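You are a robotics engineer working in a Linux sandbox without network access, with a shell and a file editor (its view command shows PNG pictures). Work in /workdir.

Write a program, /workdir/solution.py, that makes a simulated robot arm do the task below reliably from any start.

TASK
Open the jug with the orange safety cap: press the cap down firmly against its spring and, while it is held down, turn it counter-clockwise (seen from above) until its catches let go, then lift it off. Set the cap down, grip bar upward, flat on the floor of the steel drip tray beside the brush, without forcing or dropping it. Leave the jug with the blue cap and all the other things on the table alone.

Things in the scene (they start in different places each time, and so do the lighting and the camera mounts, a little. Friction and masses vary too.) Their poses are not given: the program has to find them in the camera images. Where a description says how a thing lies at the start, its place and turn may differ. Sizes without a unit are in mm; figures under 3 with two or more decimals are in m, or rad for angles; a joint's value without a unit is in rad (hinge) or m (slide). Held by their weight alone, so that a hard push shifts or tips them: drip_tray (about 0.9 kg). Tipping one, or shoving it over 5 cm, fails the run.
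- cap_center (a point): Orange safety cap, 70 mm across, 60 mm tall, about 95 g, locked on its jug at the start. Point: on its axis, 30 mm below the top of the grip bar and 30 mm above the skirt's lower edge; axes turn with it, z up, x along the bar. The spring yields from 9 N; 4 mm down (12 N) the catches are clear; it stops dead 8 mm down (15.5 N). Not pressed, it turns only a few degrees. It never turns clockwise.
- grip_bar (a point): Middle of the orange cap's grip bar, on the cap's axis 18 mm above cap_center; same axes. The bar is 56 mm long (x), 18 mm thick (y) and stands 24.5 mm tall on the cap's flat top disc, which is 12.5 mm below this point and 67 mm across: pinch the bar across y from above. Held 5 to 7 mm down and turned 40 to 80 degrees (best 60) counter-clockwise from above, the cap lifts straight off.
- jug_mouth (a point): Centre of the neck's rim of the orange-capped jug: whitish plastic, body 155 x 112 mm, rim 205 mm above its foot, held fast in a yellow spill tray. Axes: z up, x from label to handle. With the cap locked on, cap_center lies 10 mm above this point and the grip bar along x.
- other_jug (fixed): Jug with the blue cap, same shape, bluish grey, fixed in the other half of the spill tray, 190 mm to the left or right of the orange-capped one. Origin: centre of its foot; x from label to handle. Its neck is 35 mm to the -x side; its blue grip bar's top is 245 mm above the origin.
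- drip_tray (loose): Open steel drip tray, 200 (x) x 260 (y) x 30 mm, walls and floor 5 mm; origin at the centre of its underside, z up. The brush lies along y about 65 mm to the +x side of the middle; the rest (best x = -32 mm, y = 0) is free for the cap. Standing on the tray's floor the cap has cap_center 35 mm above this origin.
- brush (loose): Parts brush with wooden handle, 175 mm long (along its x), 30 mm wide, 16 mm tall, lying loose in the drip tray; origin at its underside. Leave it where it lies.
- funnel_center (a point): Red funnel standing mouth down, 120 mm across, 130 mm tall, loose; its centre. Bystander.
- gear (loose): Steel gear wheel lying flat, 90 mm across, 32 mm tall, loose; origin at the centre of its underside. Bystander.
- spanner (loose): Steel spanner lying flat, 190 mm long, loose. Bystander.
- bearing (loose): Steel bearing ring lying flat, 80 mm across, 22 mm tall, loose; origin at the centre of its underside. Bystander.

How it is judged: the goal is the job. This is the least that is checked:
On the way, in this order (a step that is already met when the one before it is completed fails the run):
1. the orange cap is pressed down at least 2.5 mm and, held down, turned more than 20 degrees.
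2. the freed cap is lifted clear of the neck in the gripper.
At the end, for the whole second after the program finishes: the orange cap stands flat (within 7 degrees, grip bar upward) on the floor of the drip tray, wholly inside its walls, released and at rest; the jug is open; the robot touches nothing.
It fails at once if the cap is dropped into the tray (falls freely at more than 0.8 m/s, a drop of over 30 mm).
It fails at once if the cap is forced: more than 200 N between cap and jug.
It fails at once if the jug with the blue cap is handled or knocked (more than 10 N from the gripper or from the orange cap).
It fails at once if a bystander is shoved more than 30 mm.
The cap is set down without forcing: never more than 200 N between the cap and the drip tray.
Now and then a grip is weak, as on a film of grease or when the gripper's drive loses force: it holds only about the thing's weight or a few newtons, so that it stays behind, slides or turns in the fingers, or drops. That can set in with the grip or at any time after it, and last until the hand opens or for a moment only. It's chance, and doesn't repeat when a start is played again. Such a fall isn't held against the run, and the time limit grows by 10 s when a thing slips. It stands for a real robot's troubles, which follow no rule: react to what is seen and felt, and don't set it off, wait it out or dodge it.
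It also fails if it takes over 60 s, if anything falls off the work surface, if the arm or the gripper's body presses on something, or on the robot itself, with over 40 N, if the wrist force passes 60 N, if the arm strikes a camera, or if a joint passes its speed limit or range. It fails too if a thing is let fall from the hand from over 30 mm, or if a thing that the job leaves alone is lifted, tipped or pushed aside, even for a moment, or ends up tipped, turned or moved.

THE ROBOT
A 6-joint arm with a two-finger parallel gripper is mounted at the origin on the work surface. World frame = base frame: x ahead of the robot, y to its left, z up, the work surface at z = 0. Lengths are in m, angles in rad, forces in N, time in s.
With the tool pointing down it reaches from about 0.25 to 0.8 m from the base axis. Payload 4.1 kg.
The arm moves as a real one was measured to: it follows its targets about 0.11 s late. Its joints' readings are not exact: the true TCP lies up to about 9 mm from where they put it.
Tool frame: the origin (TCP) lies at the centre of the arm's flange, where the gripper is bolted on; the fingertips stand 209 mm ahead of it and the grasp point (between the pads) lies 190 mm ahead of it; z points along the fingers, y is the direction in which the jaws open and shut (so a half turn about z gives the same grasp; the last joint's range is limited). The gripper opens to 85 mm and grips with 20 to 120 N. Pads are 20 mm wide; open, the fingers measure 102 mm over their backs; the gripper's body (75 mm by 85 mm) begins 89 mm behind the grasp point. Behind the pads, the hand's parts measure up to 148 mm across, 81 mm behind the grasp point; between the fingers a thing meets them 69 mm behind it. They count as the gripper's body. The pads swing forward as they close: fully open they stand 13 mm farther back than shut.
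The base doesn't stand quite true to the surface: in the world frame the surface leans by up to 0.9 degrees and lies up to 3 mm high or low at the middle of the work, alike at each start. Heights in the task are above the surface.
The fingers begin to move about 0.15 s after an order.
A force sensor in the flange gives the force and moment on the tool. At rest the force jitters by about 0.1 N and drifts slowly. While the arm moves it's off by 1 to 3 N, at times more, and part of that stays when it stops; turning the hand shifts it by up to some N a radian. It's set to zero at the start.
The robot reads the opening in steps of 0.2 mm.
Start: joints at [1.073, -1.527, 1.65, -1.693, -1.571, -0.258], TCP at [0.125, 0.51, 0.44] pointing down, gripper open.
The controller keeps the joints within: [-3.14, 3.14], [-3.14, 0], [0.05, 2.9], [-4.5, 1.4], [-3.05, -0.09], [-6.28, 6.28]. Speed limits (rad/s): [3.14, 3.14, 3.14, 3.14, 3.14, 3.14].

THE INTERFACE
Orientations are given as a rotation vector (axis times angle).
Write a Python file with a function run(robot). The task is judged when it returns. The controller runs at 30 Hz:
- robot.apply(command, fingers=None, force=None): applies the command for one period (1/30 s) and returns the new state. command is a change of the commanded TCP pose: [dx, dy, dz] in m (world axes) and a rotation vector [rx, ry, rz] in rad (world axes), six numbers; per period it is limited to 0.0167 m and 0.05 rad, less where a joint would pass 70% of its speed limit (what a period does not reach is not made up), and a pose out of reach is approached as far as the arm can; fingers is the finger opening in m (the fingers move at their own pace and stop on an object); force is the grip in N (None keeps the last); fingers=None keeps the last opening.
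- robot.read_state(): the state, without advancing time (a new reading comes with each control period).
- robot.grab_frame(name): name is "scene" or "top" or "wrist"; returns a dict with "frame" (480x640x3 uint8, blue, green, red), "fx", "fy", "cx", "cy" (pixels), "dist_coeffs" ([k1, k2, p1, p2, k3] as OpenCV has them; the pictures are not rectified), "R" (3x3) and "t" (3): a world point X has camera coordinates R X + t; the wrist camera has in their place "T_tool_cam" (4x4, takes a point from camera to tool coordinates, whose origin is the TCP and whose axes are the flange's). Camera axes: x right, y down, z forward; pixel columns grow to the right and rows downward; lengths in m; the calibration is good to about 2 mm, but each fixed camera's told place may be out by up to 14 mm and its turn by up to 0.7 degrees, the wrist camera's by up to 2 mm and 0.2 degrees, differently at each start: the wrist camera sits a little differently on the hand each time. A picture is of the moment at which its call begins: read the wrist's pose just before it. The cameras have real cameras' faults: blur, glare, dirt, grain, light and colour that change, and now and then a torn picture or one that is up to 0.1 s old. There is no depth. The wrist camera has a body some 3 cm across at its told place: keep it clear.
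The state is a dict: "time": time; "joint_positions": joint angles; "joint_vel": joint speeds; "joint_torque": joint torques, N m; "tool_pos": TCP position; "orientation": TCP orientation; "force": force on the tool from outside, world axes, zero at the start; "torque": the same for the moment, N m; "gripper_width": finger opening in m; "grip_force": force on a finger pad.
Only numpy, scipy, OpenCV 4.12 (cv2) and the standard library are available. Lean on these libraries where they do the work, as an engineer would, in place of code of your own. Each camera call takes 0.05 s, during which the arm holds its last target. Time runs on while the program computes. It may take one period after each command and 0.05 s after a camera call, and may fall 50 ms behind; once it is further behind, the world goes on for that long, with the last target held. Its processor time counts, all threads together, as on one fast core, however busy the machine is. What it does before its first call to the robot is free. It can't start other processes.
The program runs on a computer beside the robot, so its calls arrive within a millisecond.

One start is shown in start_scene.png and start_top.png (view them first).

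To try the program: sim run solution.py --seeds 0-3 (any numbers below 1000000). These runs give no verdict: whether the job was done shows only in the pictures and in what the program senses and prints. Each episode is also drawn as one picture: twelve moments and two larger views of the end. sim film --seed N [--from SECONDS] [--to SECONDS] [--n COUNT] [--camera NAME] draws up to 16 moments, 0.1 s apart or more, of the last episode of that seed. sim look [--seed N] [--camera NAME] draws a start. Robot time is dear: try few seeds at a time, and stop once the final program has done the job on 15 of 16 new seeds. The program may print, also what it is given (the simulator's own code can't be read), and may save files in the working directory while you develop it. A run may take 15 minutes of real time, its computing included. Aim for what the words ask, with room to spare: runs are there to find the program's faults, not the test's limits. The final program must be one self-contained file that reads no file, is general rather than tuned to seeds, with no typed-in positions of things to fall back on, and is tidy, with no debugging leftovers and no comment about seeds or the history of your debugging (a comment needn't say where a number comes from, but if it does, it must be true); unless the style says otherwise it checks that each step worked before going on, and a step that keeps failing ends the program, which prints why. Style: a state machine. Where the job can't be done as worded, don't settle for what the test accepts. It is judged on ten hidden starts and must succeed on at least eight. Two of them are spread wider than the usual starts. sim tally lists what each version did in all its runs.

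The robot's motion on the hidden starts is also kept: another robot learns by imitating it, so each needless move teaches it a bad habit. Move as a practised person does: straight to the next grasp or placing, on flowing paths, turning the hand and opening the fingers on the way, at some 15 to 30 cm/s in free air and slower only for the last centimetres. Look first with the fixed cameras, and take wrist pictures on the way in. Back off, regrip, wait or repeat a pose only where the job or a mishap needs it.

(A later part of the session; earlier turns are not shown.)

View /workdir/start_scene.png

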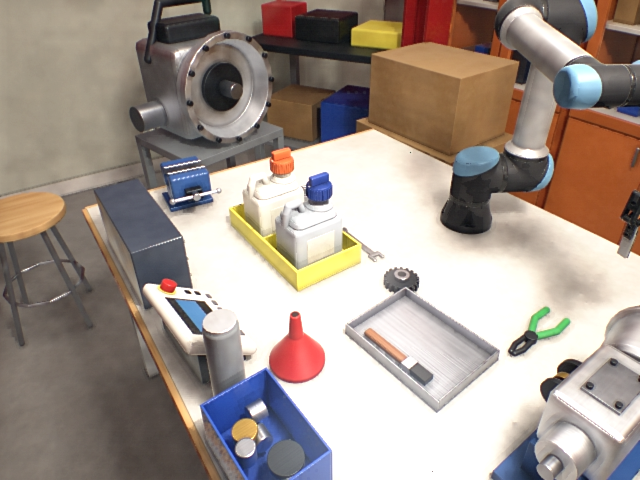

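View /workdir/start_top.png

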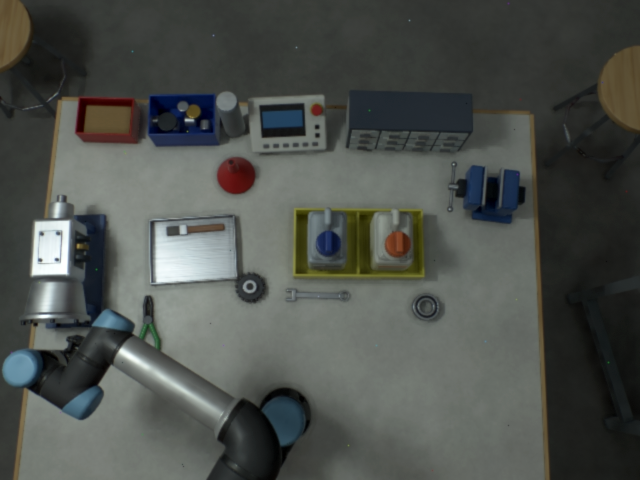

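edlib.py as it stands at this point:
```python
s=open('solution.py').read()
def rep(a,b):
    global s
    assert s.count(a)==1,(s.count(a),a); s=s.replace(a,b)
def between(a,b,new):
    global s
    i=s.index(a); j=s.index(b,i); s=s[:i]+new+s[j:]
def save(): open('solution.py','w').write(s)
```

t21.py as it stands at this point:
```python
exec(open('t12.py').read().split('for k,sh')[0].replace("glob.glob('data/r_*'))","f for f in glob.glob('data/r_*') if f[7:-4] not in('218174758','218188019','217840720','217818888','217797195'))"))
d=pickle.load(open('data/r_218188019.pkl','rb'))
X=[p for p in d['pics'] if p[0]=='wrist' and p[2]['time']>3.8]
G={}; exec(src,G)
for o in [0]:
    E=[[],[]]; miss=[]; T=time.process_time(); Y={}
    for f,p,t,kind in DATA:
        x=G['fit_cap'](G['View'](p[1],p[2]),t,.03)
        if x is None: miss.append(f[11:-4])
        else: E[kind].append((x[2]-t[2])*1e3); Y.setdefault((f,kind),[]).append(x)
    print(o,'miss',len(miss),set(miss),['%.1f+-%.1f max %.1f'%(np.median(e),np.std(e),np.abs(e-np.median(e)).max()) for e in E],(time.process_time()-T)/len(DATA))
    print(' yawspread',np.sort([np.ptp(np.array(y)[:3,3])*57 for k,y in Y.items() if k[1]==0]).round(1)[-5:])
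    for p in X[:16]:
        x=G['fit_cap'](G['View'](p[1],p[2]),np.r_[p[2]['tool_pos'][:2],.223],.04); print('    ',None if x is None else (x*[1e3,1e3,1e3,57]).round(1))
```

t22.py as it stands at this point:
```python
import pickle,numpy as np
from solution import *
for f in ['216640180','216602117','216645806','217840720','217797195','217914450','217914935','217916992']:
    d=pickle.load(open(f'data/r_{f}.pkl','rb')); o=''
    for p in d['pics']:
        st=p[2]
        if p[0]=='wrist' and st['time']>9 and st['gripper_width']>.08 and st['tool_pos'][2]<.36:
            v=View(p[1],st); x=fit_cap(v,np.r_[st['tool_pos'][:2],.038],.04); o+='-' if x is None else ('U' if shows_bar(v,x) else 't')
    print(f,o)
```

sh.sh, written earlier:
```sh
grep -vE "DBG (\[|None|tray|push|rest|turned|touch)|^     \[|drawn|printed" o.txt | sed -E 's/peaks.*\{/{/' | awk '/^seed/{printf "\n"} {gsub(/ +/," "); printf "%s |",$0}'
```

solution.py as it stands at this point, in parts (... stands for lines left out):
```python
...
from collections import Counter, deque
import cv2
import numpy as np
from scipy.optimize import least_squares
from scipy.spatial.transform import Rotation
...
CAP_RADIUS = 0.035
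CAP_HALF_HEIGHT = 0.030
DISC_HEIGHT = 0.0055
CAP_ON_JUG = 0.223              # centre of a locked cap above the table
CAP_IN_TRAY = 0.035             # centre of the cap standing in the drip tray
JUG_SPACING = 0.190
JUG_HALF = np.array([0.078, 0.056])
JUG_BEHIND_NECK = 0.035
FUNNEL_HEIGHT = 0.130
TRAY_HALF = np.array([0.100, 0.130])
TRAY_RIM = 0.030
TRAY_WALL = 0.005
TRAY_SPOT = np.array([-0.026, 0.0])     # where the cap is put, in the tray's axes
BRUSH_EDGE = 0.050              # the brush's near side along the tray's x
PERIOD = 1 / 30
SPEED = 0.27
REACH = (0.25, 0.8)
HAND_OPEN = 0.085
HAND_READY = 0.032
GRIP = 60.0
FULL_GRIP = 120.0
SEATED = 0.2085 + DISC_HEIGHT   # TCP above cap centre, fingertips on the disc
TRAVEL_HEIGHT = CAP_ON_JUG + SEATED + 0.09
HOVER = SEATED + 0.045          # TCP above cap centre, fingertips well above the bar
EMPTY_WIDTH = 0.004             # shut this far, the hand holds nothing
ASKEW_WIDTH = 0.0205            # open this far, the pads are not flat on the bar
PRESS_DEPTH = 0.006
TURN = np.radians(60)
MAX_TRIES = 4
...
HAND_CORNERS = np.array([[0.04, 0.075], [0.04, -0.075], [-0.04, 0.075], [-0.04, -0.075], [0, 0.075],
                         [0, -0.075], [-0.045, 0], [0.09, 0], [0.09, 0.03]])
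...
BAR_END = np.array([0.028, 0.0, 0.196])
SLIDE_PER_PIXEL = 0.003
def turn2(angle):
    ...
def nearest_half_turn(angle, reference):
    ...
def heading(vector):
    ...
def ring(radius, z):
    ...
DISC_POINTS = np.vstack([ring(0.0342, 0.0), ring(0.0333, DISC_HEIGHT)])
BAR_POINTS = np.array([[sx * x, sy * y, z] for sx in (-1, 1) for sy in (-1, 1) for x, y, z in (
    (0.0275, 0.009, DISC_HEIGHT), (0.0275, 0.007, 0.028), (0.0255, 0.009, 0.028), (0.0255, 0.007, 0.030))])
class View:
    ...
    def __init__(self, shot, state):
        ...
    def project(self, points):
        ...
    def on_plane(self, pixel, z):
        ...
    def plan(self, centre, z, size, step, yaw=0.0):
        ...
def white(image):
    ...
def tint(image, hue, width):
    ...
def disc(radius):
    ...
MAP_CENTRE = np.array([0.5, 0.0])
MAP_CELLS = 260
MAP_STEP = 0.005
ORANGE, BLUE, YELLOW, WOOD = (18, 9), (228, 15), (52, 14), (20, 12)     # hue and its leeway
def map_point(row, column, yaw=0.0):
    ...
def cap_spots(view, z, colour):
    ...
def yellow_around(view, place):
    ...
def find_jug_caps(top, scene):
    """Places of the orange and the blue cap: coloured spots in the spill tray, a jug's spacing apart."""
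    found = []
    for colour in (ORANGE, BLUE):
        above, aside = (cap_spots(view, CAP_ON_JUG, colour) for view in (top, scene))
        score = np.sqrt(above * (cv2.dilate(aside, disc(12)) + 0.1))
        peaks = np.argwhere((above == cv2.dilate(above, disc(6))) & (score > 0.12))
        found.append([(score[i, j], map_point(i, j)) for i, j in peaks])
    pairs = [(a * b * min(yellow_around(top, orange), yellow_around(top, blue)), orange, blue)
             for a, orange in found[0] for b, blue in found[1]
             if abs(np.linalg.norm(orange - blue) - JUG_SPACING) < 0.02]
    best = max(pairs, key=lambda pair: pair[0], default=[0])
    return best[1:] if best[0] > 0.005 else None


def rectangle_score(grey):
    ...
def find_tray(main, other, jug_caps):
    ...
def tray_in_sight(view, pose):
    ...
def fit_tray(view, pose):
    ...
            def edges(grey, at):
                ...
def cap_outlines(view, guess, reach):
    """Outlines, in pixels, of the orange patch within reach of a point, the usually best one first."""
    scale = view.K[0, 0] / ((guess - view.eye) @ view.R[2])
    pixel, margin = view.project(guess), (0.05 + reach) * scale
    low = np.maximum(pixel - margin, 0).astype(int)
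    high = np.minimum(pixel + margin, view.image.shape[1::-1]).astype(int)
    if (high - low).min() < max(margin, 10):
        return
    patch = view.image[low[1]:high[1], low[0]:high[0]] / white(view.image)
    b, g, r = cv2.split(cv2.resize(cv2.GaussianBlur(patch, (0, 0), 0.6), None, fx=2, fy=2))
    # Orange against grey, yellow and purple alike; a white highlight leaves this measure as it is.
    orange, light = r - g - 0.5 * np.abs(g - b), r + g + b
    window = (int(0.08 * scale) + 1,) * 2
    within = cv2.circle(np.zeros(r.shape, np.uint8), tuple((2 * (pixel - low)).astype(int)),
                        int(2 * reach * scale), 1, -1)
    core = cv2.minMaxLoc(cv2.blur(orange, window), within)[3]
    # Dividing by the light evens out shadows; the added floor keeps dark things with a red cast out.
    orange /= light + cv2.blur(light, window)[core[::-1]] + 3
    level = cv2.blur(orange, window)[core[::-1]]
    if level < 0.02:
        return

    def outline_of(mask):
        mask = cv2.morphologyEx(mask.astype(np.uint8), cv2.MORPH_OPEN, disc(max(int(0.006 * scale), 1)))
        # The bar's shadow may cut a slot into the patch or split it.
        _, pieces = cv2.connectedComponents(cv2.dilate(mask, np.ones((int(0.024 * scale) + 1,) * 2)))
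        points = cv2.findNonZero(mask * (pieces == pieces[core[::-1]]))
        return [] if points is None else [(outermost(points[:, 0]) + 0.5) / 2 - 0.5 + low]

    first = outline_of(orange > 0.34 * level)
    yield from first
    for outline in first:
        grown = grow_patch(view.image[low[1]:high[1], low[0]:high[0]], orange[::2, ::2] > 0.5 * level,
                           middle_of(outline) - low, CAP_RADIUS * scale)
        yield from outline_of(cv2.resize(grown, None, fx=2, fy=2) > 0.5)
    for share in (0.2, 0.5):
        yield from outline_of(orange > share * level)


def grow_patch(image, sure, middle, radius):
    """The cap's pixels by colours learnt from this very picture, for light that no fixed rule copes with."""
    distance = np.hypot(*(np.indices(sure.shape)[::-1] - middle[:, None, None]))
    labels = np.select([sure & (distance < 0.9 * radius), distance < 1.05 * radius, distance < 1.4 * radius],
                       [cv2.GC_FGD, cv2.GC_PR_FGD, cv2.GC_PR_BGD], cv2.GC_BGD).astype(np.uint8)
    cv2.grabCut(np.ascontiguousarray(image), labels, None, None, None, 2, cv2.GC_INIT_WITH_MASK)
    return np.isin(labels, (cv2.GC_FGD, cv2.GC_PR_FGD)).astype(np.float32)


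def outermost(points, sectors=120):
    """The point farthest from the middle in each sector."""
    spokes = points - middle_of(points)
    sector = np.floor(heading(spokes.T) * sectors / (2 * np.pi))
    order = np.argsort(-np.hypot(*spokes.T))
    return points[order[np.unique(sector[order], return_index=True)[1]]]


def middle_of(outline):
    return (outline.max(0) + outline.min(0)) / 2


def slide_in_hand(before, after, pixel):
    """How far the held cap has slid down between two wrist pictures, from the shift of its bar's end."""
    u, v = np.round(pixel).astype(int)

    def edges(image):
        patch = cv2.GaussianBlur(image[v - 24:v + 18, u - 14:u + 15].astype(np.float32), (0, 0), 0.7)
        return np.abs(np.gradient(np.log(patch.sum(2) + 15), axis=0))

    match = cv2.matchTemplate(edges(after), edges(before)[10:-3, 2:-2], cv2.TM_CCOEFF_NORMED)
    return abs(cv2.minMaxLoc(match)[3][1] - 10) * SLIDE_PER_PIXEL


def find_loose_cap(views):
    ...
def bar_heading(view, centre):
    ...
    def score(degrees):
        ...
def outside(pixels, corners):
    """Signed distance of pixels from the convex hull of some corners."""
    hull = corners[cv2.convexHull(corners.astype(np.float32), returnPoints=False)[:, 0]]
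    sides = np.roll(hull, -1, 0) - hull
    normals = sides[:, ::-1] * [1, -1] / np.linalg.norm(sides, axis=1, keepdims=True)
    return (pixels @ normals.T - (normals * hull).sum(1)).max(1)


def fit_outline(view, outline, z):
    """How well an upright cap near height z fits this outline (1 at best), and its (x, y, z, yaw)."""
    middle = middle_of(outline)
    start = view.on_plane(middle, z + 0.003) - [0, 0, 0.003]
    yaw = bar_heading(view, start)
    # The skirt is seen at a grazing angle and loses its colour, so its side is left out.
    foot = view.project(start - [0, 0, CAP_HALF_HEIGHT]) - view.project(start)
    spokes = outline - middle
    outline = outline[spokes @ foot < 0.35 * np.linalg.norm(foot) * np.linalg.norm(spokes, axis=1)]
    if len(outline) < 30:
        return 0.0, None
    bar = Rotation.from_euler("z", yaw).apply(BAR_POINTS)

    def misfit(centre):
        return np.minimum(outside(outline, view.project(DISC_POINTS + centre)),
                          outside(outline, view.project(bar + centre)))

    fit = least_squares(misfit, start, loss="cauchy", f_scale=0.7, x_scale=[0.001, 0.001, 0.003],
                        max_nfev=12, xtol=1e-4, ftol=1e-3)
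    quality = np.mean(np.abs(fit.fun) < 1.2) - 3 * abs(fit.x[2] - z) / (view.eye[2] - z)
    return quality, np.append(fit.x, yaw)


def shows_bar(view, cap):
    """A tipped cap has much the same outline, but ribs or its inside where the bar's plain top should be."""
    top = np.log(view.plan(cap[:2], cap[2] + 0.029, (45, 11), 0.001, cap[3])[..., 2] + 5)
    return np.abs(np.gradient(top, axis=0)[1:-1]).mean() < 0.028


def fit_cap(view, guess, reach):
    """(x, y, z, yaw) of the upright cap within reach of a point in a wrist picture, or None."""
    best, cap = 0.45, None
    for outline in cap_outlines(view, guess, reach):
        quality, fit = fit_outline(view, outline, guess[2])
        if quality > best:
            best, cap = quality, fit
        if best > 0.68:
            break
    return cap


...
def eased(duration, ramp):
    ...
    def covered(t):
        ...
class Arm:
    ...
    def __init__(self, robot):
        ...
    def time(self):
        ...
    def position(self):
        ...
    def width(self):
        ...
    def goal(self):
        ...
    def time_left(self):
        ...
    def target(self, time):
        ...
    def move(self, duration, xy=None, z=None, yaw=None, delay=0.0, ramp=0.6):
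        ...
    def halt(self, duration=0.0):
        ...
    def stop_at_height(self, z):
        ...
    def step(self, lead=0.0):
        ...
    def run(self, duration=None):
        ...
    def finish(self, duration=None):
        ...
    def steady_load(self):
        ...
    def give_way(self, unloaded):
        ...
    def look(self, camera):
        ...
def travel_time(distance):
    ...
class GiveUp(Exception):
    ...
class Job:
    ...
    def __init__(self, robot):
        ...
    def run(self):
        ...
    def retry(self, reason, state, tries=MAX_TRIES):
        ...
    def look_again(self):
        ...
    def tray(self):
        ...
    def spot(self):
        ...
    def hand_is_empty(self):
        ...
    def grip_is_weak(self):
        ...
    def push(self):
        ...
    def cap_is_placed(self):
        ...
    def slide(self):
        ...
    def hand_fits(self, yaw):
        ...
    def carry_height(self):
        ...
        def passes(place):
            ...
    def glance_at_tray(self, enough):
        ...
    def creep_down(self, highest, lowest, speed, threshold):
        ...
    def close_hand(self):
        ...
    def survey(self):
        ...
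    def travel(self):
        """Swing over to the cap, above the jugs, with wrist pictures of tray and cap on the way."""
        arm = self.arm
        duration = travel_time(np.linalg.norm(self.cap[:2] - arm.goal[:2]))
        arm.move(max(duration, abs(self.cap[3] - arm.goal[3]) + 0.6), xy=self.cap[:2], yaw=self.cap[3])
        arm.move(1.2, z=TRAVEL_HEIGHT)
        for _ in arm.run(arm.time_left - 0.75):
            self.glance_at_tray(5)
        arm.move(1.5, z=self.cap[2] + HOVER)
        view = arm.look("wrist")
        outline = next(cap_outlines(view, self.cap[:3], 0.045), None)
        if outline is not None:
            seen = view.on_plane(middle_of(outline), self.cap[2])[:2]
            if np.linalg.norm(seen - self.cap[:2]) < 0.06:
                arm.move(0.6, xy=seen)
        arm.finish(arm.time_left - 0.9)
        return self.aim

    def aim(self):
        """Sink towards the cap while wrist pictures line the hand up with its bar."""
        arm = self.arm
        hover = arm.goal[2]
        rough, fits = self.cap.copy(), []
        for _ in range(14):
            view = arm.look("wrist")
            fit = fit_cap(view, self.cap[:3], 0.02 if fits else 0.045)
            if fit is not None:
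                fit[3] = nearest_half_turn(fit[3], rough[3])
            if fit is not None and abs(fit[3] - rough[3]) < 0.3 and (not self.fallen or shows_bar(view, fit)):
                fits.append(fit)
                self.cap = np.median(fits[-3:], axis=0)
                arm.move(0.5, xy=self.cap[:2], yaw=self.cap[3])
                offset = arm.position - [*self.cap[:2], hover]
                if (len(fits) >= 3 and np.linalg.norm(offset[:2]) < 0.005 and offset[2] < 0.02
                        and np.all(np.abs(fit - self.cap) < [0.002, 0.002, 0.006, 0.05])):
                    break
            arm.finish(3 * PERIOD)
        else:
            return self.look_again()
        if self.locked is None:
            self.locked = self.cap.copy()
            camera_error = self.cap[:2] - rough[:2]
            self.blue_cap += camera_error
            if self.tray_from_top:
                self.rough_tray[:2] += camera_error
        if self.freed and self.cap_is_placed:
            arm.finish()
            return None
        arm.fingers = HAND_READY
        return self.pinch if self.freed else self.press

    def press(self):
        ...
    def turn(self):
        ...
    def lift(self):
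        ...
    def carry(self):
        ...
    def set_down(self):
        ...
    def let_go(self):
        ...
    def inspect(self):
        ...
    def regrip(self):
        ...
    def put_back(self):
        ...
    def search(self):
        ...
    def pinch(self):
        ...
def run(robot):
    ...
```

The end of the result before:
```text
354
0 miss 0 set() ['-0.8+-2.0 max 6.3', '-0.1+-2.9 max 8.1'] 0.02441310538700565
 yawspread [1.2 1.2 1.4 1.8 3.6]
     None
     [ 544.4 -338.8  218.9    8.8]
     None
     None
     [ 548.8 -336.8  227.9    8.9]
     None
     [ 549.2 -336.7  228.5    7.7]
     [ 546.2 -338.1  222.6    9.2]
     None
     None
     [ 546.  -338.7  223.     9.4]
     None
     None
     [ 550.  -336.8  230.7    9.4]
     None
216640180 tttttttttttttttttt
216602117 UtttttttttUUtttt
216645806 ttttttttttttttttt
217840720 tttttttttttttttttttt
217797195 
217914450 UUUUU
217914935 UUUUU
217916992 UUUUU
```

```bash
cd /workdir; cat > t23.py <<'E'
import pickle,numpy as np,cv2
from solution import *
d=pickle.load(open('data/r_218188019.pkl','rb')); X=[p for p in d['pics'] if p[0]=='wrist' and p[2]['time']>3.8]; r=[]
for p in X[1:16:3][:4]+X[2:4]:
    v=View(p[1],p[2]); t=np.r_[p[2]['tool_pos'][:2],.223]; O=list(cap_outlines(v,t,.04)); F=[fit_outline(v,o,.223) for o in O]
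    print([(round(q,2),(x*[1e3,1e3,1e3,57]).round(0).tolist()) for q,x in F])
    c=cv2.resize(p[1]['frame'][185:315,280:410],None,fx=5,fy=5,interpolation=cv2.INTER_CUBIC)
    for q in O[1]: cv2.circle(c,tuple(((q-[280,185]+.5)*5).astype(int)),2,(255,0,0),-1)
    x=F[1][1]
    for q in v.project(np.vstack([DISC_POINTS,Rotation.from_euler('z',x[3]).apply(BAR_POINTS)])+x[:3]): cv2.circle(c,tuple(((q-[280,185]+.5)*5).astype(int)),2,(0,160,0),-1)
    r.append(c)
cv2.imwrite('m.png',np.vstack([np.hstack(r[:3]),np.hstack(r[3:])]))
E
python3 t23.py
```

View /workdir/m.png

```text
[(np.float64(0.44), [539.0, -341.0, 205.0, 9.0]), (np.float64(-0.55), [510.0, -355.0, 164.0, 10.0]), (np.float64(0.51), [544.0, -339.0, 219.0, 9.0]), (np.float64(0.38), [534.0, -341.0, 194.0, 10.0])]
[(np.float64(0.35), [536.0, -342.0, 200.0, 9.0]), (np.float64(0.69), [548.0, -337.0, 227.0, 9.0]), (np.float64(-0.23), [533.0, -358.0, 256.0, -9.0]), (np.float64(0.12), [528.0, -344.0, 183.0, 9.0])]
[(np.float64(0.43), [537.0, -341.0, 204.0, 8.0]), (np.float64(0.6), [548.0, -337.0, 227.0, 9.0]), (np.float64(-0.24), [532.0, -360.0, 256.0, -10.0]), (np.float64(0.2), [531.0, -343.0, 190.0, 8.0])]
[(np.float64(0.38), [536.0, -341.0, 202.0, 9.0]), (np.float64(0.51), [550.0, -337.0, 231.0, 9.0]), (np.float64(-0.75), [524.0, -362.0, 296.0, -10.0]), (np.float64(0.2), [532.0, -342.0, 189.0, 9.0])]
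[(np.float64(0.37), [536.0, -342.0, 199.0, 9.0]), (np.float64(-0.06), [529.0, -350.0, 200.0, 8.0]), (np.float64(-0.65), [470.0, -371.0, 159.0, 7.0]), (np.float64(0.13), [530.0, -343.0, 183.0, 9.0])]
[(np.float64(0.39), [538.0, -341.0, 204.0, 8.0]), (np.float64(0.63), [549.0, -337.0, 228.0, 7.0]), (np.float64(-0.82), [528.0, -359.0, 303.0, -9.0]), (np.float64(0.13), [529.0, -344.0, 185.0, 8.0])]
```

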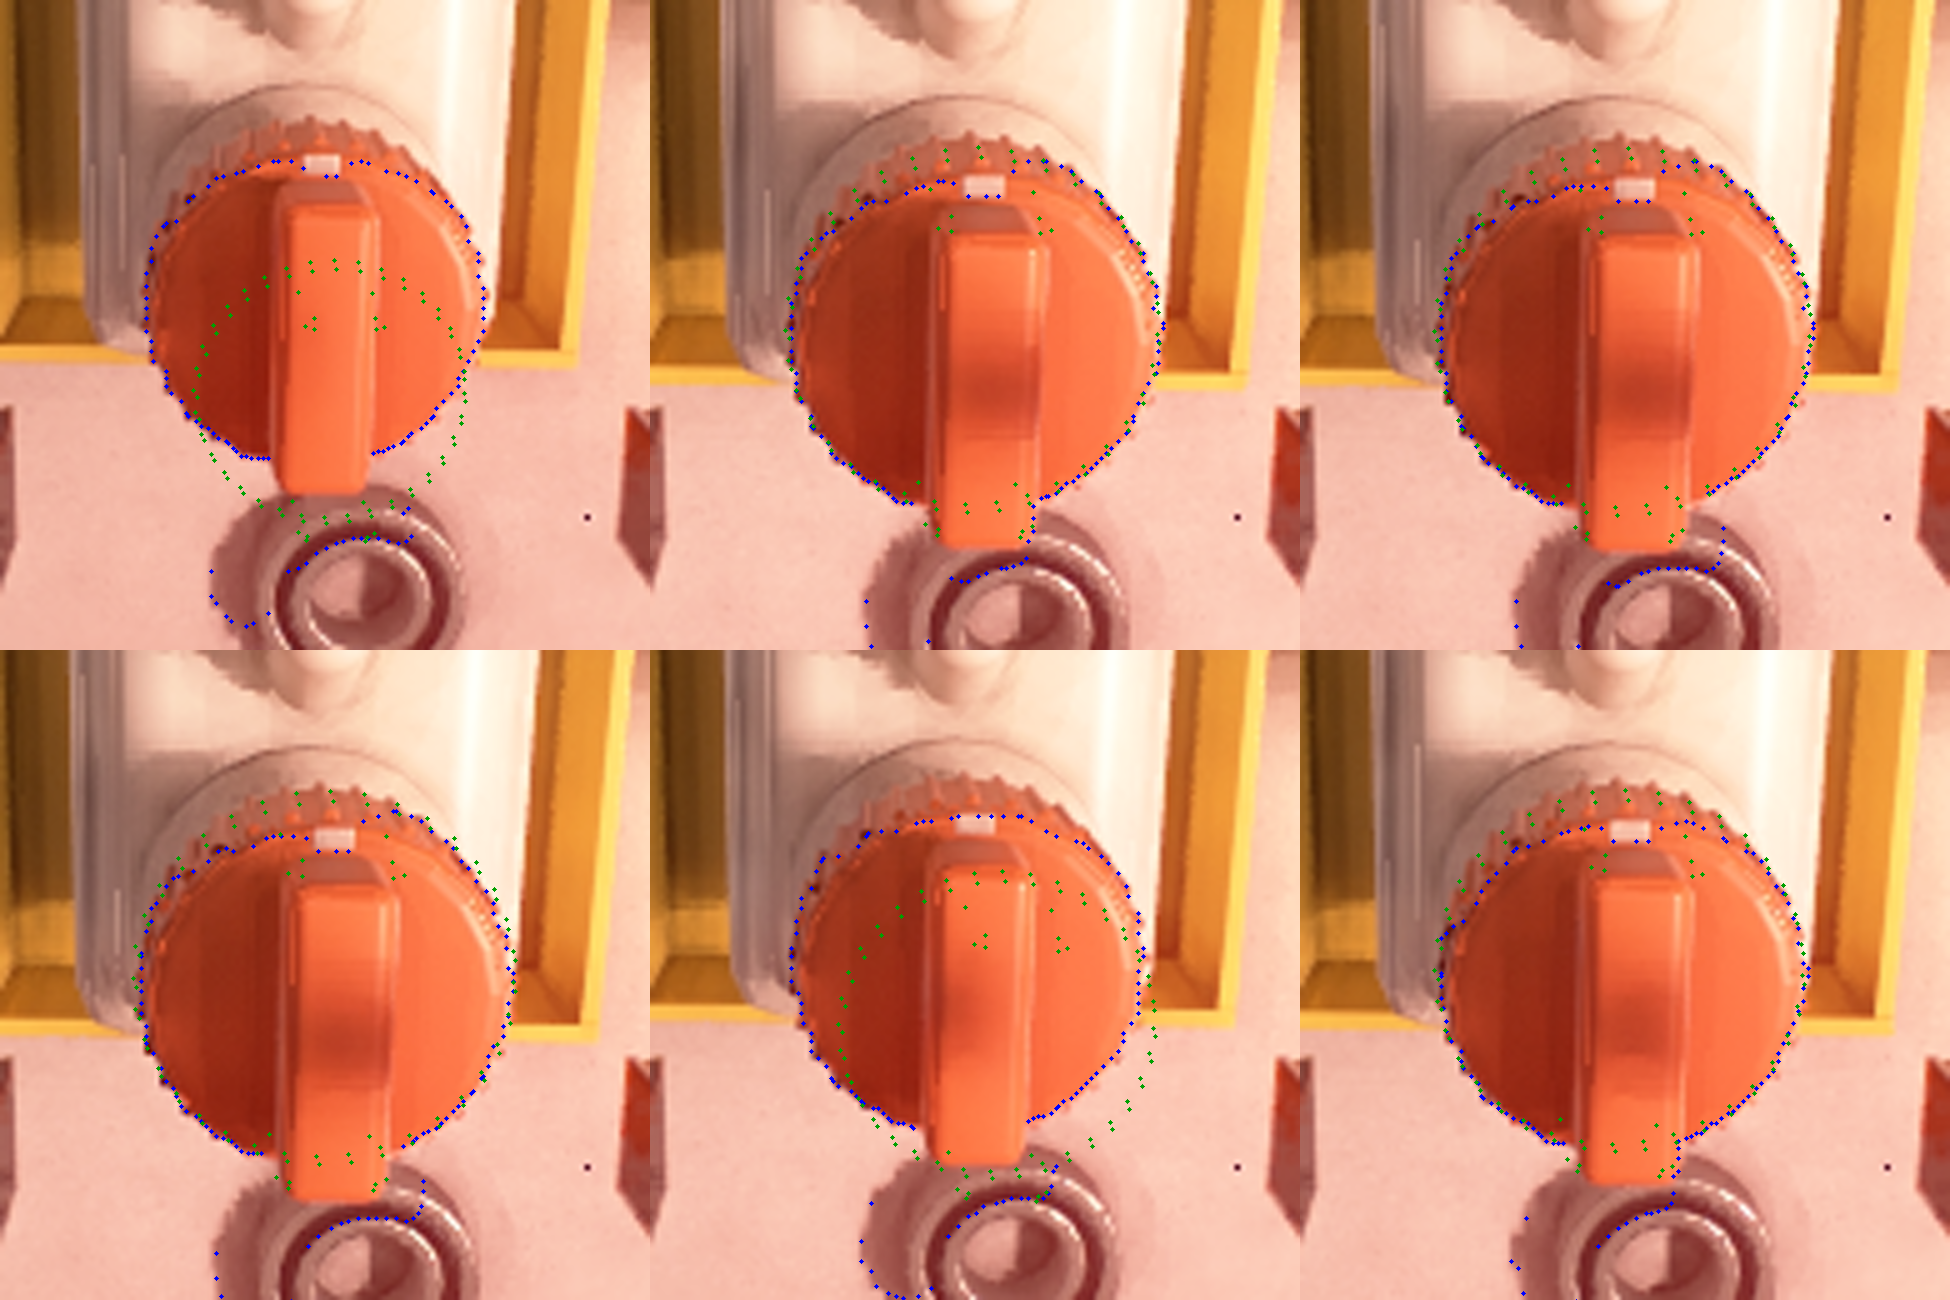

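```bash
cd /workdir; cat > ed18.py <<'E'
from edlib import *
rep('''        return

    def outline_of(mask):
        mask = cv2.morphologyEx(mask.astype(np.uint8),''','''        return
    radius = int(2 * CAP_RADIUS * scale)
    filled = cv2.filter2D(np.clip(orange / level, 0, 0.7), -1, disc(radius), borderType=cv2.BORDER_CONSTANT)
    middle = np.array(cv2.minMaxLoc(filled)[3])
    near = cv2.circle(np.zeros(r.shape, np.uint8), tuple(middle), int(1.6 * radius), 1, -1)

    def in_picture(points):
        return (points + 0.5) / 2 - 0.5 + low

    def outline_of(mask):
        mask = cv2.morphologyEx(mask * near,''')
between("        return [] if points is None","def grow_patch",'''        return [] if points is None else [(in_picture(middle), in_picture(outermost(points[:, 0], middle)))]

    yield from outline_of(orange > 0.34 * level)
    grown = grow_patch(view.image[low[1]:high[1], low[0]:high[0]], orange[::2, ::2] > 0.5 * level,
                       middle / 2, radius / 2)
    yield from outline_of(cv2.resize(grown, None, fx=2, fy=2) > 0.5)
    yield from outline_of(orange > 0.2 * level)
    yield from outline_of(orange > 0.5 * level)


''')
rep("outermost(points, sectors=120)","outermost(points, middle, sectors=120)")
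rep("points - middle_of(points)","points - middle")
between("def middle_of","def slide_in_hand","")
rep('"""Outlines, in pixels, of the orange patch within reach of a point, the usually best one first."""','"""Readings (middle, outline), in pixels, of the orange patch within reach of a point, the likeliest first."""')
rep("def fit_outline(view, outline, z)","def fit_outline(view, middle, outline, z)")
rep("    middle = middle_of(outline)\n","")
rep("for outline in cap_outlines(view, guess, reach):\n        quality, fit = fit_outline(view, outline,","for middle, outline in cap_outlines(view, guess, reach):\n        quality, fit = fit_outline(view, middle, outline,")
rep('''        outline = next(cap_outlines(view, self.cap[:3], 0.045), None)
        if outline is not None:
            seen = view.on_plane(middle_of(outline),''','''        middle, _ = next(cap_outlines(view, self.cap[:3], 0.045), (None, None))
        if middle is not None:
            seen = view.on_plane(middle,''')
rep("def fit_cap(view, guess, reach):","def fit_cap(view, guess, reach, strict=False):")
rep("best, cap = 0.45, None","best, cap = 0.68 if strict else 0.45, None")
rep("0.02 if fits else 0.045)","0.02 if fits else 0.045, strict=self.fallen)")
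rep("    cv2.grabCut(","    if labels.all() or not (labels == cv2.GC_FGD).any():\n        return sure.astype(np.float32)\n    cv2.grabCut(")
save()
E
python3 ed18.py 2>&1 | tail -3 | cut -c1-300; python3 t21.py; sed -i 's/,.04); o/,.04,True); o/' t22.py; python3 t22.py
```

```text
354
0 miss 0 set() ['-0.7+-1.9 max 5.9', '-0.1+-2.9 max 8.0'] 0.038383257694915254
 yawspread [1.1 1.1 1.2 1.7 3.8]
     [ 547.7 -337.5  225.4   10.3]
     [ 547.2 -337.8  224.1   10.3]
     [ 547.3 -337.9  224.6   10.8]
     [ 547.  -337.9  224.1   10.2]
     [ 547.4 -337.8  224.9    9.8]
     [ 547.  -337.9  224.3   10.2]
     [ 547.2 -337.9  224.3   10.2]
     [ 547.2 -337.9  224.5   10. ]
     [ 547.  -338.   224.1   10.1]
     [ 547.2 -337.9  224.4   10.1]
     [ 547.1 -337.9  224.1   10. ]
     [ 547.  -337.9  224.2   10.1]
     [ 547.3 -337.8  224.8   10.1]
     [ 547.2 -337.9  224.4   10.2]
     [ 547.2 -337.9  224.4   10. ]
216640180 ------------------
216602117 U---------------
216645806 --tttttt-t-tt-tt-
217840720 ---------------t----
217797195 
217914450 UUUUU
217914935 UUUUU
217916992 UUUUU
```

```bash
cd /workdir; cat > t24.py <<'E'
exec(open('t21.py').read().split("d=pickle.load(open('data/r_218188019")[0])
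import cv2
from solution import *
rng=np.random.default_rng(0)
def spoil(shot):
    im=shot['frame'].astype(np.float32); m=np.percentile(im,70)
    im=im*rng.uniform(.85,1.18,3)*(rng.uniform(35,215)/m)
    y,x=np.indices(im.shape[:2]); c=rng.uniform([220,140],[440,340]); veil=np.exp(-((x-c[0])**2+(y-c[1])**2)/2/rng.uniform(40,150)**2)[...,None]*rng.choice([0,0,.2,.4])
    im=im*(1-veil)+veil*np.percentile(im,85)*1.2+rng.normal(0,2,im.shape)
    return dict(shot,frame=np.clip(cv2.GaussianBlur(im,(0,0),rng.uniform(.3,1)),0,255).astype(np.uint8))
E=[];miss=0
for f,p,t,kind in DATA:
    a=fit_cap(View(p[1],p[2]),t,.04); b=fit_cap(View(spoil(p[1]),p[2]),t,.04)
    if b is None: miss+=1
    else: E.append(np.abs(np.r_[b[:3]-a[:3],nearest_half_turn(b[3]-a[3],0)])*[1e3,1e3,1e3,57])
print('miss',miss,np.percentile(E,[50,95,100],axis=0).round(1))
seen=set();bad=n=0
for f in sorted(glob.glob('data/r_*')):
    d=pickle.load(open(f,'rb')); a,b=[View(p[1],p[2]) for p in d['pics'][:2]]
    if a.eye.tobytes() in seen: continue
    seen.add(a.eye.tobytes()); c=find_jug_caps(a,b); t=find_tray(a,b,c)
    for k in range(2):
        n+=1; A,B=[View(spoil(p[1]),p[2]) for p in d['pics'][:2]]; C=find_jug_caps(A,B); T=find_tray(A,B,c)
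        if C is None or np.abs(np.array(C)-c).max()>.012: print(f,'caps',C,c)
        if T is None or np.abs(T-t)[:2].max()>.015 or abs(T[2]-t[2])>.1: print(f,'tray',T,t)
print(n)
E
python3 t24.py
```

```text
354
miss 5 [[ 0.2  0.2  0.8  0.2]
 [ 1.8  1.6  6.5  1.1]
 [ 3.   5.3 13.   6.2]]
data/r_215822300.pkl caps None (array([0.4975, 0.0125]), array([ 0.4575, -0.1725]))
data/r_216156555.pkl tray [ 0.56498711  0.30739092 -0.10471976] [ 0.56289654  0.28750048 -0.10471976]
data/r_216817819.pkl tray [ 0.44944259  0.36559055 -0.2443461 ] [ 0.45549063  0.38984794 -0.2443461 ]
data/r_216851615.pkl caps None (array([ 0.4275, -0.1375]), array([0.4125, 0.0475]))
data/r_216851615.pkl tray [ 0.42732197  0.33694273 -0.10471976] [ 0.44014923  0.31548437 -0.10471976]
data/r_216851615.pkl tray [ 0.43726719  0.33589745 -0.10471976] [ 0.44014923  0.31548437 -0.10471976]
data/r_217212548.pkl tray [0.53807198 0.41408094 0.03490659] [0.53876997 0.39409312 0.03490659]
data/r_217212548.pkl tray [0.53807198 0.41408094 0.03490659] [0.53876997 0.39409312 0.03490659]
110
```

```bash
cd /workdir; cat > t25.py <<'E'
import pickle,glob,numpy as np,cv2
t=open('t24.py').read(); rng=np.random.default_rng(0); exec(t[t.index('def spoil'):t.index('E=[]')])
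src=open('solution.py').read(); P={}
for f in sorted(glob.glob('data/r_*')):
    d=pickle.load(open(f,'rb'))['pics'][:2]; P[d[0][1]['t'].tobytes()]=d
for o,th,pt in [('(18, 9)',.12,.005),('(18, 9)',.07,.002),('(18, 12)',.07,.002),('(18, 12)',.1,.004)]:
    G={}; exec(src.replace("= (18, 9)","= "+o).replace("score > 0.12","score > %f"%th).replace("> 0.005 else","> %f else"%pt),G); rng=np.random.default_rng(1); none=wrong=0
    for d in P.values():
        c=G['find_jug_caps'](*[G['View'](p[1],p[2]) for p in d])
        for k in range(6):
            C=G['find_jug_caps'](*[G['View'](spoil(p[1]),p[2]) for p in d])
            if C is None: none+=1
            elif np.abs(np.array(C)-c).max()>.015: wrong+=1
    print(o,th,pt,none,wrong,6*len(P))
E
python3 t25.py
```

```text
(18, 9) 0.12 0.005 1 0 330
(18, 9) 0.07 0.002 0 0 330
(18, 12) 0.07 0.002 0 0 330
(18, 12) 0.1 0.004 0 0 330
```

```bash
cd /workdir; sed -i 's/= (18, 9)/= (18, 11)/; s/score > 0.12/score > 0.08/; s/> 0.005 else/> 0.003 else/' solution.py; grep -n "DBG\|ORDER\|seed" solution.py; awk 'length>120' solution.py; cat > sh2.sh <<'E'
bash sh.sh | sed -E 's/ [0-9.]+ s (survey|travel|aim|press|turn|lift|carry|set_down|let_go|inspect) \|/./g'
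E
sim run solution.py --seeds 203,214 > o.txt; bash sh2.sh; sim run solution.py --seeds 300-307 > o.txt; bash sh2.sh; cp o.txt oa.txt
```

```text
206:        seen, backed = (rectangle_score(cv2.warpAffine(grey, turn, size, borderMode=cv2.BORDER_REPLICATE))
278:    filled = cv2.filter2D(np.clip(orange / level, 0, 0.7), -1, disc(radius), borderType=cv2.BORDER_CONSTANT)

seed 203: ran (15.43 s, 0.25 s of it while the program computed) | {'wrist_N': 13.11, 'joint_speed': 0.32} |.......... Done: the cap stands in the drip tray. |
seed 214: ran (17.63 s, 0.15 s of it while the program computed) | {'wrist_N': 15.9, 'joint_speed': 0.32} |...... the grip has weakened | 7.9 s regrip |..... Done: the cap stands in the drip tray. |2 run |
seed 300: ran (15.83 s, 0.12 s of it while the program computed) | {'wrist_N': 14.67, 'joint_speed': 0.32} |.......... Done: the cap stands in the drip tray. |
seed 301: ran (16.57 s, 0.18 s of it while the program computed) | {'wrist_N': 13.09, 'joint_speed': 0.32} |.......... Done: the cap stands in the drip tray. |
seed 302: ran (14.33 s, 0.15 s of it while the program computed) | {'wrist_N': 12.97, 'joint_speed': 0.32} |.......... Done: the cap stands in the drip tray. |
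seed 303: ran (14.67 s, 0.12 s of it while the program computed) | {'wrist_N': 14.17, 'joint_speed': 0.32} |.......... Done: the cap stands in the drip tray. |
seed 304: ran (14.38 s, 0.1 s of it while the program computed) | {'wrist_N': 13.84, 'joint_speed': 0.32} |.......... Done: the cap stands in the drip tray. |
seed 305: ran (13.81 s, 0.12 s of it while the program computed) | {'wrist_N': 14.85, 'joint_speed': 0.32} |.......... Done: the cap stands in the drip tray. |
seed 306: ran (14.28 s, 0.13 s of it while the program computed) | {'wrist_N': 15.02, 'joint_speed': 0.32} |.......... Done: the cap stands in the drip tray. |
seed 307: ran (13.92 s, 0.15 s of it while the program computed) | {'wrist_N': 17.65, 'joint_speed': 0.32} |.......... Done: the cap stands in the drip tray. |8 run |
```

```bash
cd /workdir; sim run solution.py --seeds 308-315 > o.txt; bash sh2.sh; cat oa.txt o.txt | grep -o "/workdir/pics.*png" > fl.txt; python3 -c "
import cv2,numpy as np
im=[cv2.resize(cv2.imread(f.strip())[675:],(640,240),interpolation=cv2.INTER_AREA) for f in open('fl.txt')]; im+=[im[0]*0]*2
cv2.imwrite('e0.png',np.vstack([np.hstack(im[i:i+3]) for i in range(0,18,3)]))"; sim film --seed 300 --from 3.5 --to 10 --n 16; sim tally solution.py | tail; sed -n 255,400p solution.py
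```

View /workdir/e0.png

```text

seed 308: ran (15.98 s, 0.15 s of it while the program computed) | {'wrist_N': 13.45, 'joint_speed': 0.32} |.......... Done: the cap stands in the drip tray. |
seed 309: ran (15.77 s, 0.15 s of it while the program computed) | {'wrist_N': 12.93, 'joint_speed': 0.32} |.......... Done: the cap stands in the drip tray. |
seed 310: ran (13.63 s, 0.17 s of it while the program computed) | {'wrist_N': 12.97, 'joint_speed': 0.32} |.......... Done: the cap stands in the drip tray. |
seed 311: ran (16.18 s, 0.17 s of it while the program computed) | {'wrist_N': 13.65, 'joint_speed': 0.32} |.......... Done: the cap stands in the drip tray. |
seed 312: ran (14.48 s, 0.18 s of it while the program computed) | {'wrist_N': 15.33, 'joint_speed': 0.32} |.......... Done: the cap stands in the drip tray. |
seed 313: ran (16.36 s, 0.11 s of it while the program computed) | {'wrist_N': 13.17, 'joint_speed': 0.32} |..... the grip has weakened | 6.0 s regrip |...... Done: the cap stands in the drip tray. |
seed 314: ran (15.69 s, 0.14 s of it while the program computed) | {'wrist_N': 12.69, 'joint_speed': 0.32} |.......... Done: the cap stands in the drip tray. |
seed 315: ran (14.94 s, 0.16 s of it while the program computed) | {'wrist_N': 13.72, 'joint_speed': 0.32} |.......... Done: the cap stands in the drip tray. |8 run |picture: /workdir/pics/part_0_300.png
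version 12, dev_stay.py: 2 runs, on seeds 45-46; peak wrist force 14 N, highest fall 0 mm, largest shift of a thing to be left alone 0 mm
version 13, dev_late.py: 2 runs, on seeds 47-48; peak wrist force 60 N, highest fall 23 mm, largest shift of a thing to be left alone 1 mm
version 14, dev_late.py: 2 runs, on seeds 47-48; peak wrist force 28 N, highest fall 14 mm, largest shift of a thing to be left alone 0 mm
version 15, solution.py: 8 runs, on seeds 100-107; peak wrist force 16 N, highest fall 0 mm, largest shift of a thing to be left alone 0 mm
version 16, dev.py: 1 runs, on seeds 102; peak wrist force 13 N, highest fall 0 mm, largest shift of a thing to be left alone 0 mm
version 17, dev_drop.py: 3 runs, on seeds 26,29,32; peak wrist force 14 N, highest fall 201 mm, largest shift of a thing to be left alone 0 mm
version 18, dev_late.py: 3 runs, on seeds 49-51; peak wrist force 14 N, highest fall 52 mm, largest shift of a thing to be left alone 0 mm
version 19, solution.py: 16 runs, on seeds 200-215; peak wrist force 16 N, highest fall 0 mm, largest shift of a thing to be left alone 0 mm
version 20, dev.py: 2 runs, on seeds 203,214; peak wrist force 3 N, highest fall 0 mm, largest shift of a thing to be left alone 0 mm
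version 21, solution.py as it stands: 18 runs, on seeds 203,214,300-315; peak wrist force 18 N, highest fall 0 mm, largest shift of a thing to be left alone 8 mm

def cap_outlines(view, guess, reach):
    """Readings (middle, outline), in pixels, of the orange patch within reach of a point, the likeliest first."""
    scale = view.K[0, 0] / ((guess - view.eye) @ view.R[2])
    pixel, margin = view.project(guess), (0.05 + reach) * scale
    low = np.maximum(pixel - margin, 0).astype(int)
    high = np.minimum(pixel + margin, view.image.shape[1::-1]).astype(int)
    if (high - low).min() < max(margin, 10):
        return
    patch = view.image[low[1]:high[1], low[0]:high[0]] / white(view.image)
    b, g, r = cv2.split(cv2.resize(cv2.GaussianBlur(patch, (0, 0), 0.6), None, fx=2, fy=2))
    # Orange against grey, yellow and purple alike; a white highlight leaves this measure as it is.
    orange, light = r - g - 0.5 * np.abs(g - b), r + g + b
    window = (int(0.08 * scale) + 1,) * 2
    within = cv2.circle(np.zeros(r.shape, np.uint8), tuple((2 * (pixel - low)).astype(int)),
                        int(2 * reach * scale), 1, -1)
    core = cv2.minMaxLoc(cv2.blur(orange, window), within)[3]
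    # Dividing by the light evens out shadows; the added floor keeps dark things with a red cast out.
    orange /= light + cv2.blur(light, window)[core[::-1]] + 3
    level = cv2.blur(orange, window)[core[::-1]]
    if level < 0.02:
        return
    radius = int(2 * CAP_RADIUS * scale)
    filled = cv2.filter2D(np.clip(orange / level, 0, 0.7), -1, disc(radius), borderType=cv2.BORDER_CONSTANT)
    middle = np.array(cv2.minMaxLoc(filled)[3])
    near = cv2.circle(np.zeros(r.shape, np.uint8), tuple(middle), int(1.6 * radius), 1, -1)

    def in_picture(points):
        return (points + 0.5) / 2 - 0.5 + low

    def outline_of(mask):
        mask = cv2.morphologyEx(mask * near, cv2.MORPH_OPEN, disc(max(int(0.006 * scale), 1)))
        # The bar's shadow may cut a slot into the patch or split it.
        _, pieces = cv2.connectedComponents(cv2.dilate(mask, np.ones((int(0.024 * scale) + 1,) * 2)))
        points = cv2.findNonZero(mask * (pieces == pieces[core[::-1]]))
        return [] if points is None else [(in_picture(middle), in_picture(outermost(points[:, 0], middle)))]

    yield from outline_of(orange > 0.34 * level)
    grown = grow_patch(view.image[low[1]:high[1], low[0]:high[0]], orange[::2, ::2] > 0.5 * level,
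                       middle / 2, radius / 2)
    yield from outline_of(cv2.resize(grown, None, fx=2, fy=2) > 0.5)
    yield from outline_of(orange > 0.2 * level)
    yield from outline_of(orange > 0.5 * level)


def grow_patch(image, sure, middle, radius):
    """The cap's pixels by colours learnt from this very picture, for light that no fixed rule copes with."""
    distance = np.hypot(*(np.indices(sure.shape)[::-1] - middle[:, None, None]))
    labels = np.select([sure & (distance < 0.9 * radius), distance < 1.05 * radius, distance < 1.4 * radius],
                       [cv2.GC_FGD, cv2.GC_PR_FGD, cv2.GC_PR_BGD], cv2.GC_BGD).astype(np.uint8)
    if labels.all() or not (labels == cv2.GC_FGD).any():
        return sure.astype(np.float32)
    cv2.grabCut(np.ascontiguousarray(image), labels, None, None, None, 2, cv2.GC_INIT_WITH_MASK)
    return np.isin(labels, (cv2.GC_FGD, cv2.GC_PR_FGD)).astype(np.float32)


def outermost(points, middle, sectors=120):
    """The point farthest from the middle in each sector."""
    spokes = points - middle
    sector = np.floor(heading(spokes.T) * sectors / (2 * np.pi))
    order = np.argsort(-np.hypot(*spokes.T))
    return points[order[np.unique(sector[order], return_index=True)[1]]]


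def slide_in_hand(before, after, pixel):
    """How far the held cap has slid down between two wrist pictures, from the shift of its bar's end."""
    u, v = np.round(pixel).astype(int)

    def edges(image):
        patch = cv2.GaussianBlur(image[v - 24:v + 18, u - 14:u + 15].astype(np.float32), (0, 0), 0.7)
        return np.abs(np.gradient(np.log(patch.sum(2) + 15), axis=0))

    match = cv2.matchTemplate(edges(after), edges(before)[10:-3, 2:-2], cv2.TM_CCOEFF_NORMED)
    return abs(cv2.minMaxLoc(match)[3][1] - 10) * SLIDE_PER_PIXEL


def find_loose_cap(views):
    """Where a fallen cap lies: the place and height at which most cameras see an orange spot."""
    best, place = 0.45, None
    for z in np.arange(0.03, 0.25, 0.025):
        spots = [cap_spots(view, z, ORANGE) for view in views]
        score = sum(spot + cv2.dilate(spot, disc(4)) for spot in spots) * (1 - z / 2)
        _, peak, _, (column, row) = cv2.minMaxLoc(score)
        if peak > best:
            best, place = peak, np.append(map_point(row, column), z)
    return place


def bar_heading(view, centre):
    """Direction of the grip bar: the one along which its two long edges show best."""
    grey = np.log(view.plan(centre[:2], centre[2] + 0.029, (81, 81), 0.001).sum(2) + 10)

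    def score(degrees):
        turned = cv2.warpAffine(grey, cv2.getRotationMatrix2D((40, 40), float(degrees), 1), (81, 81))
        edges = np.abs(np.clip(np.gradient(turned[:, 18:63], axis=0), -0.06, 0.06).mean(1))
        return edges[26:37].max() + edges[44:55].max() + 0.5 * np.linalg.norm(edges[26:55])

    near = max(range(-90, 90, 3), key=score) + np.arange(-4, 5)
    scores = np.array([score(degrees) for degrees in near])
    return np.radians(np.average(near, weights=np.maximum(scores - scores.mean(), 1e-9)))


def outside(pixels, corners):
    """Signed distance of pixels from the convex hull of some corners."""
    hull = corners[cv2.convexHull(corners.astype(np.float32), returnPoints=False)[:, 0]]
    sides = np.roll(hull, -1, 0) - hull
    normals = sides[:, ::-1] * [1, -1] / np.linalg.norm(sides, axis=1, keepdims=True)
    return (pixels @ normals.T - (normals * hull).sum(1)).max(1)


def fit_outline(view, middle, outline, z):
    """How well an upright cap near height z fits this outline (1 at best), and its (x, y, z, yaw)."""
    start = view.on_plane(middle, z + 0.003) - [0, 0, 0.003]
    yaw = bar_heading(view, start)
    # The skirt is seen at a grazing angle and loses its colour, so its side is left out.
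    foot = view.project(start - [0, 0, CAP_HALF_HEIGHT]) - view.project(start)
    spokes = outline - middle
    outline = outline[spokes @ foot < 0.35 * np.linalg.norm(foot) * np.linalg.norm(spokes, axis=1)]
    if len(outline) < 30:
        return 0.0, None
    bar = Rotation.from_euler("z", yaw).apply(BAR_POINTS)

    def misfit(centre):
        return np.minimum(outside(outline, view.project(DISC_POINTS + centre)),
                          outside(outline, view.project(bar + centre)))

    fit = least_squares(misfit, start, loss="cauchy", f_scale=0.7, x_scale=[0.001, 0.001, 0.003],
                        max_nfev=12, xtol=1e-4, ftol=1e-3)
    quality = np.mean(np.abs(fit.fun) < 1.2) - 3 * abs(fit.x[2] - z) / (view.eye[2] - z)
    return quality, np.append(fit.x, yaw)


def shows_bar(view, cap):
    """A tipped cap has much the same outline, but ribs or its inside where the bar's plain top should be."""
    top = np.log(view.plan(cap[:2], cap[2] + 0.029, (45, 11), 0.001, cap[3])[..., 2] + 5)
    return np.abs(np.gradient(top, axis=0)[1:-1]).mean() < 0.028


def fit_cap(view, guess, reach, strict=False):
    """(x, y, z, yaw) of the upright cap within reach of a point in a wrist picture, or None."""
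    best, cap = 0.68 if strict else 0.45, None
    for middle, outline in cap_outlines(view, guess, reach):
        quality, fit = fit_outline(view, middle, outline, guess[2])
        if quality > best:
            best, cap = quality, fit
        if best > 0.68:
```

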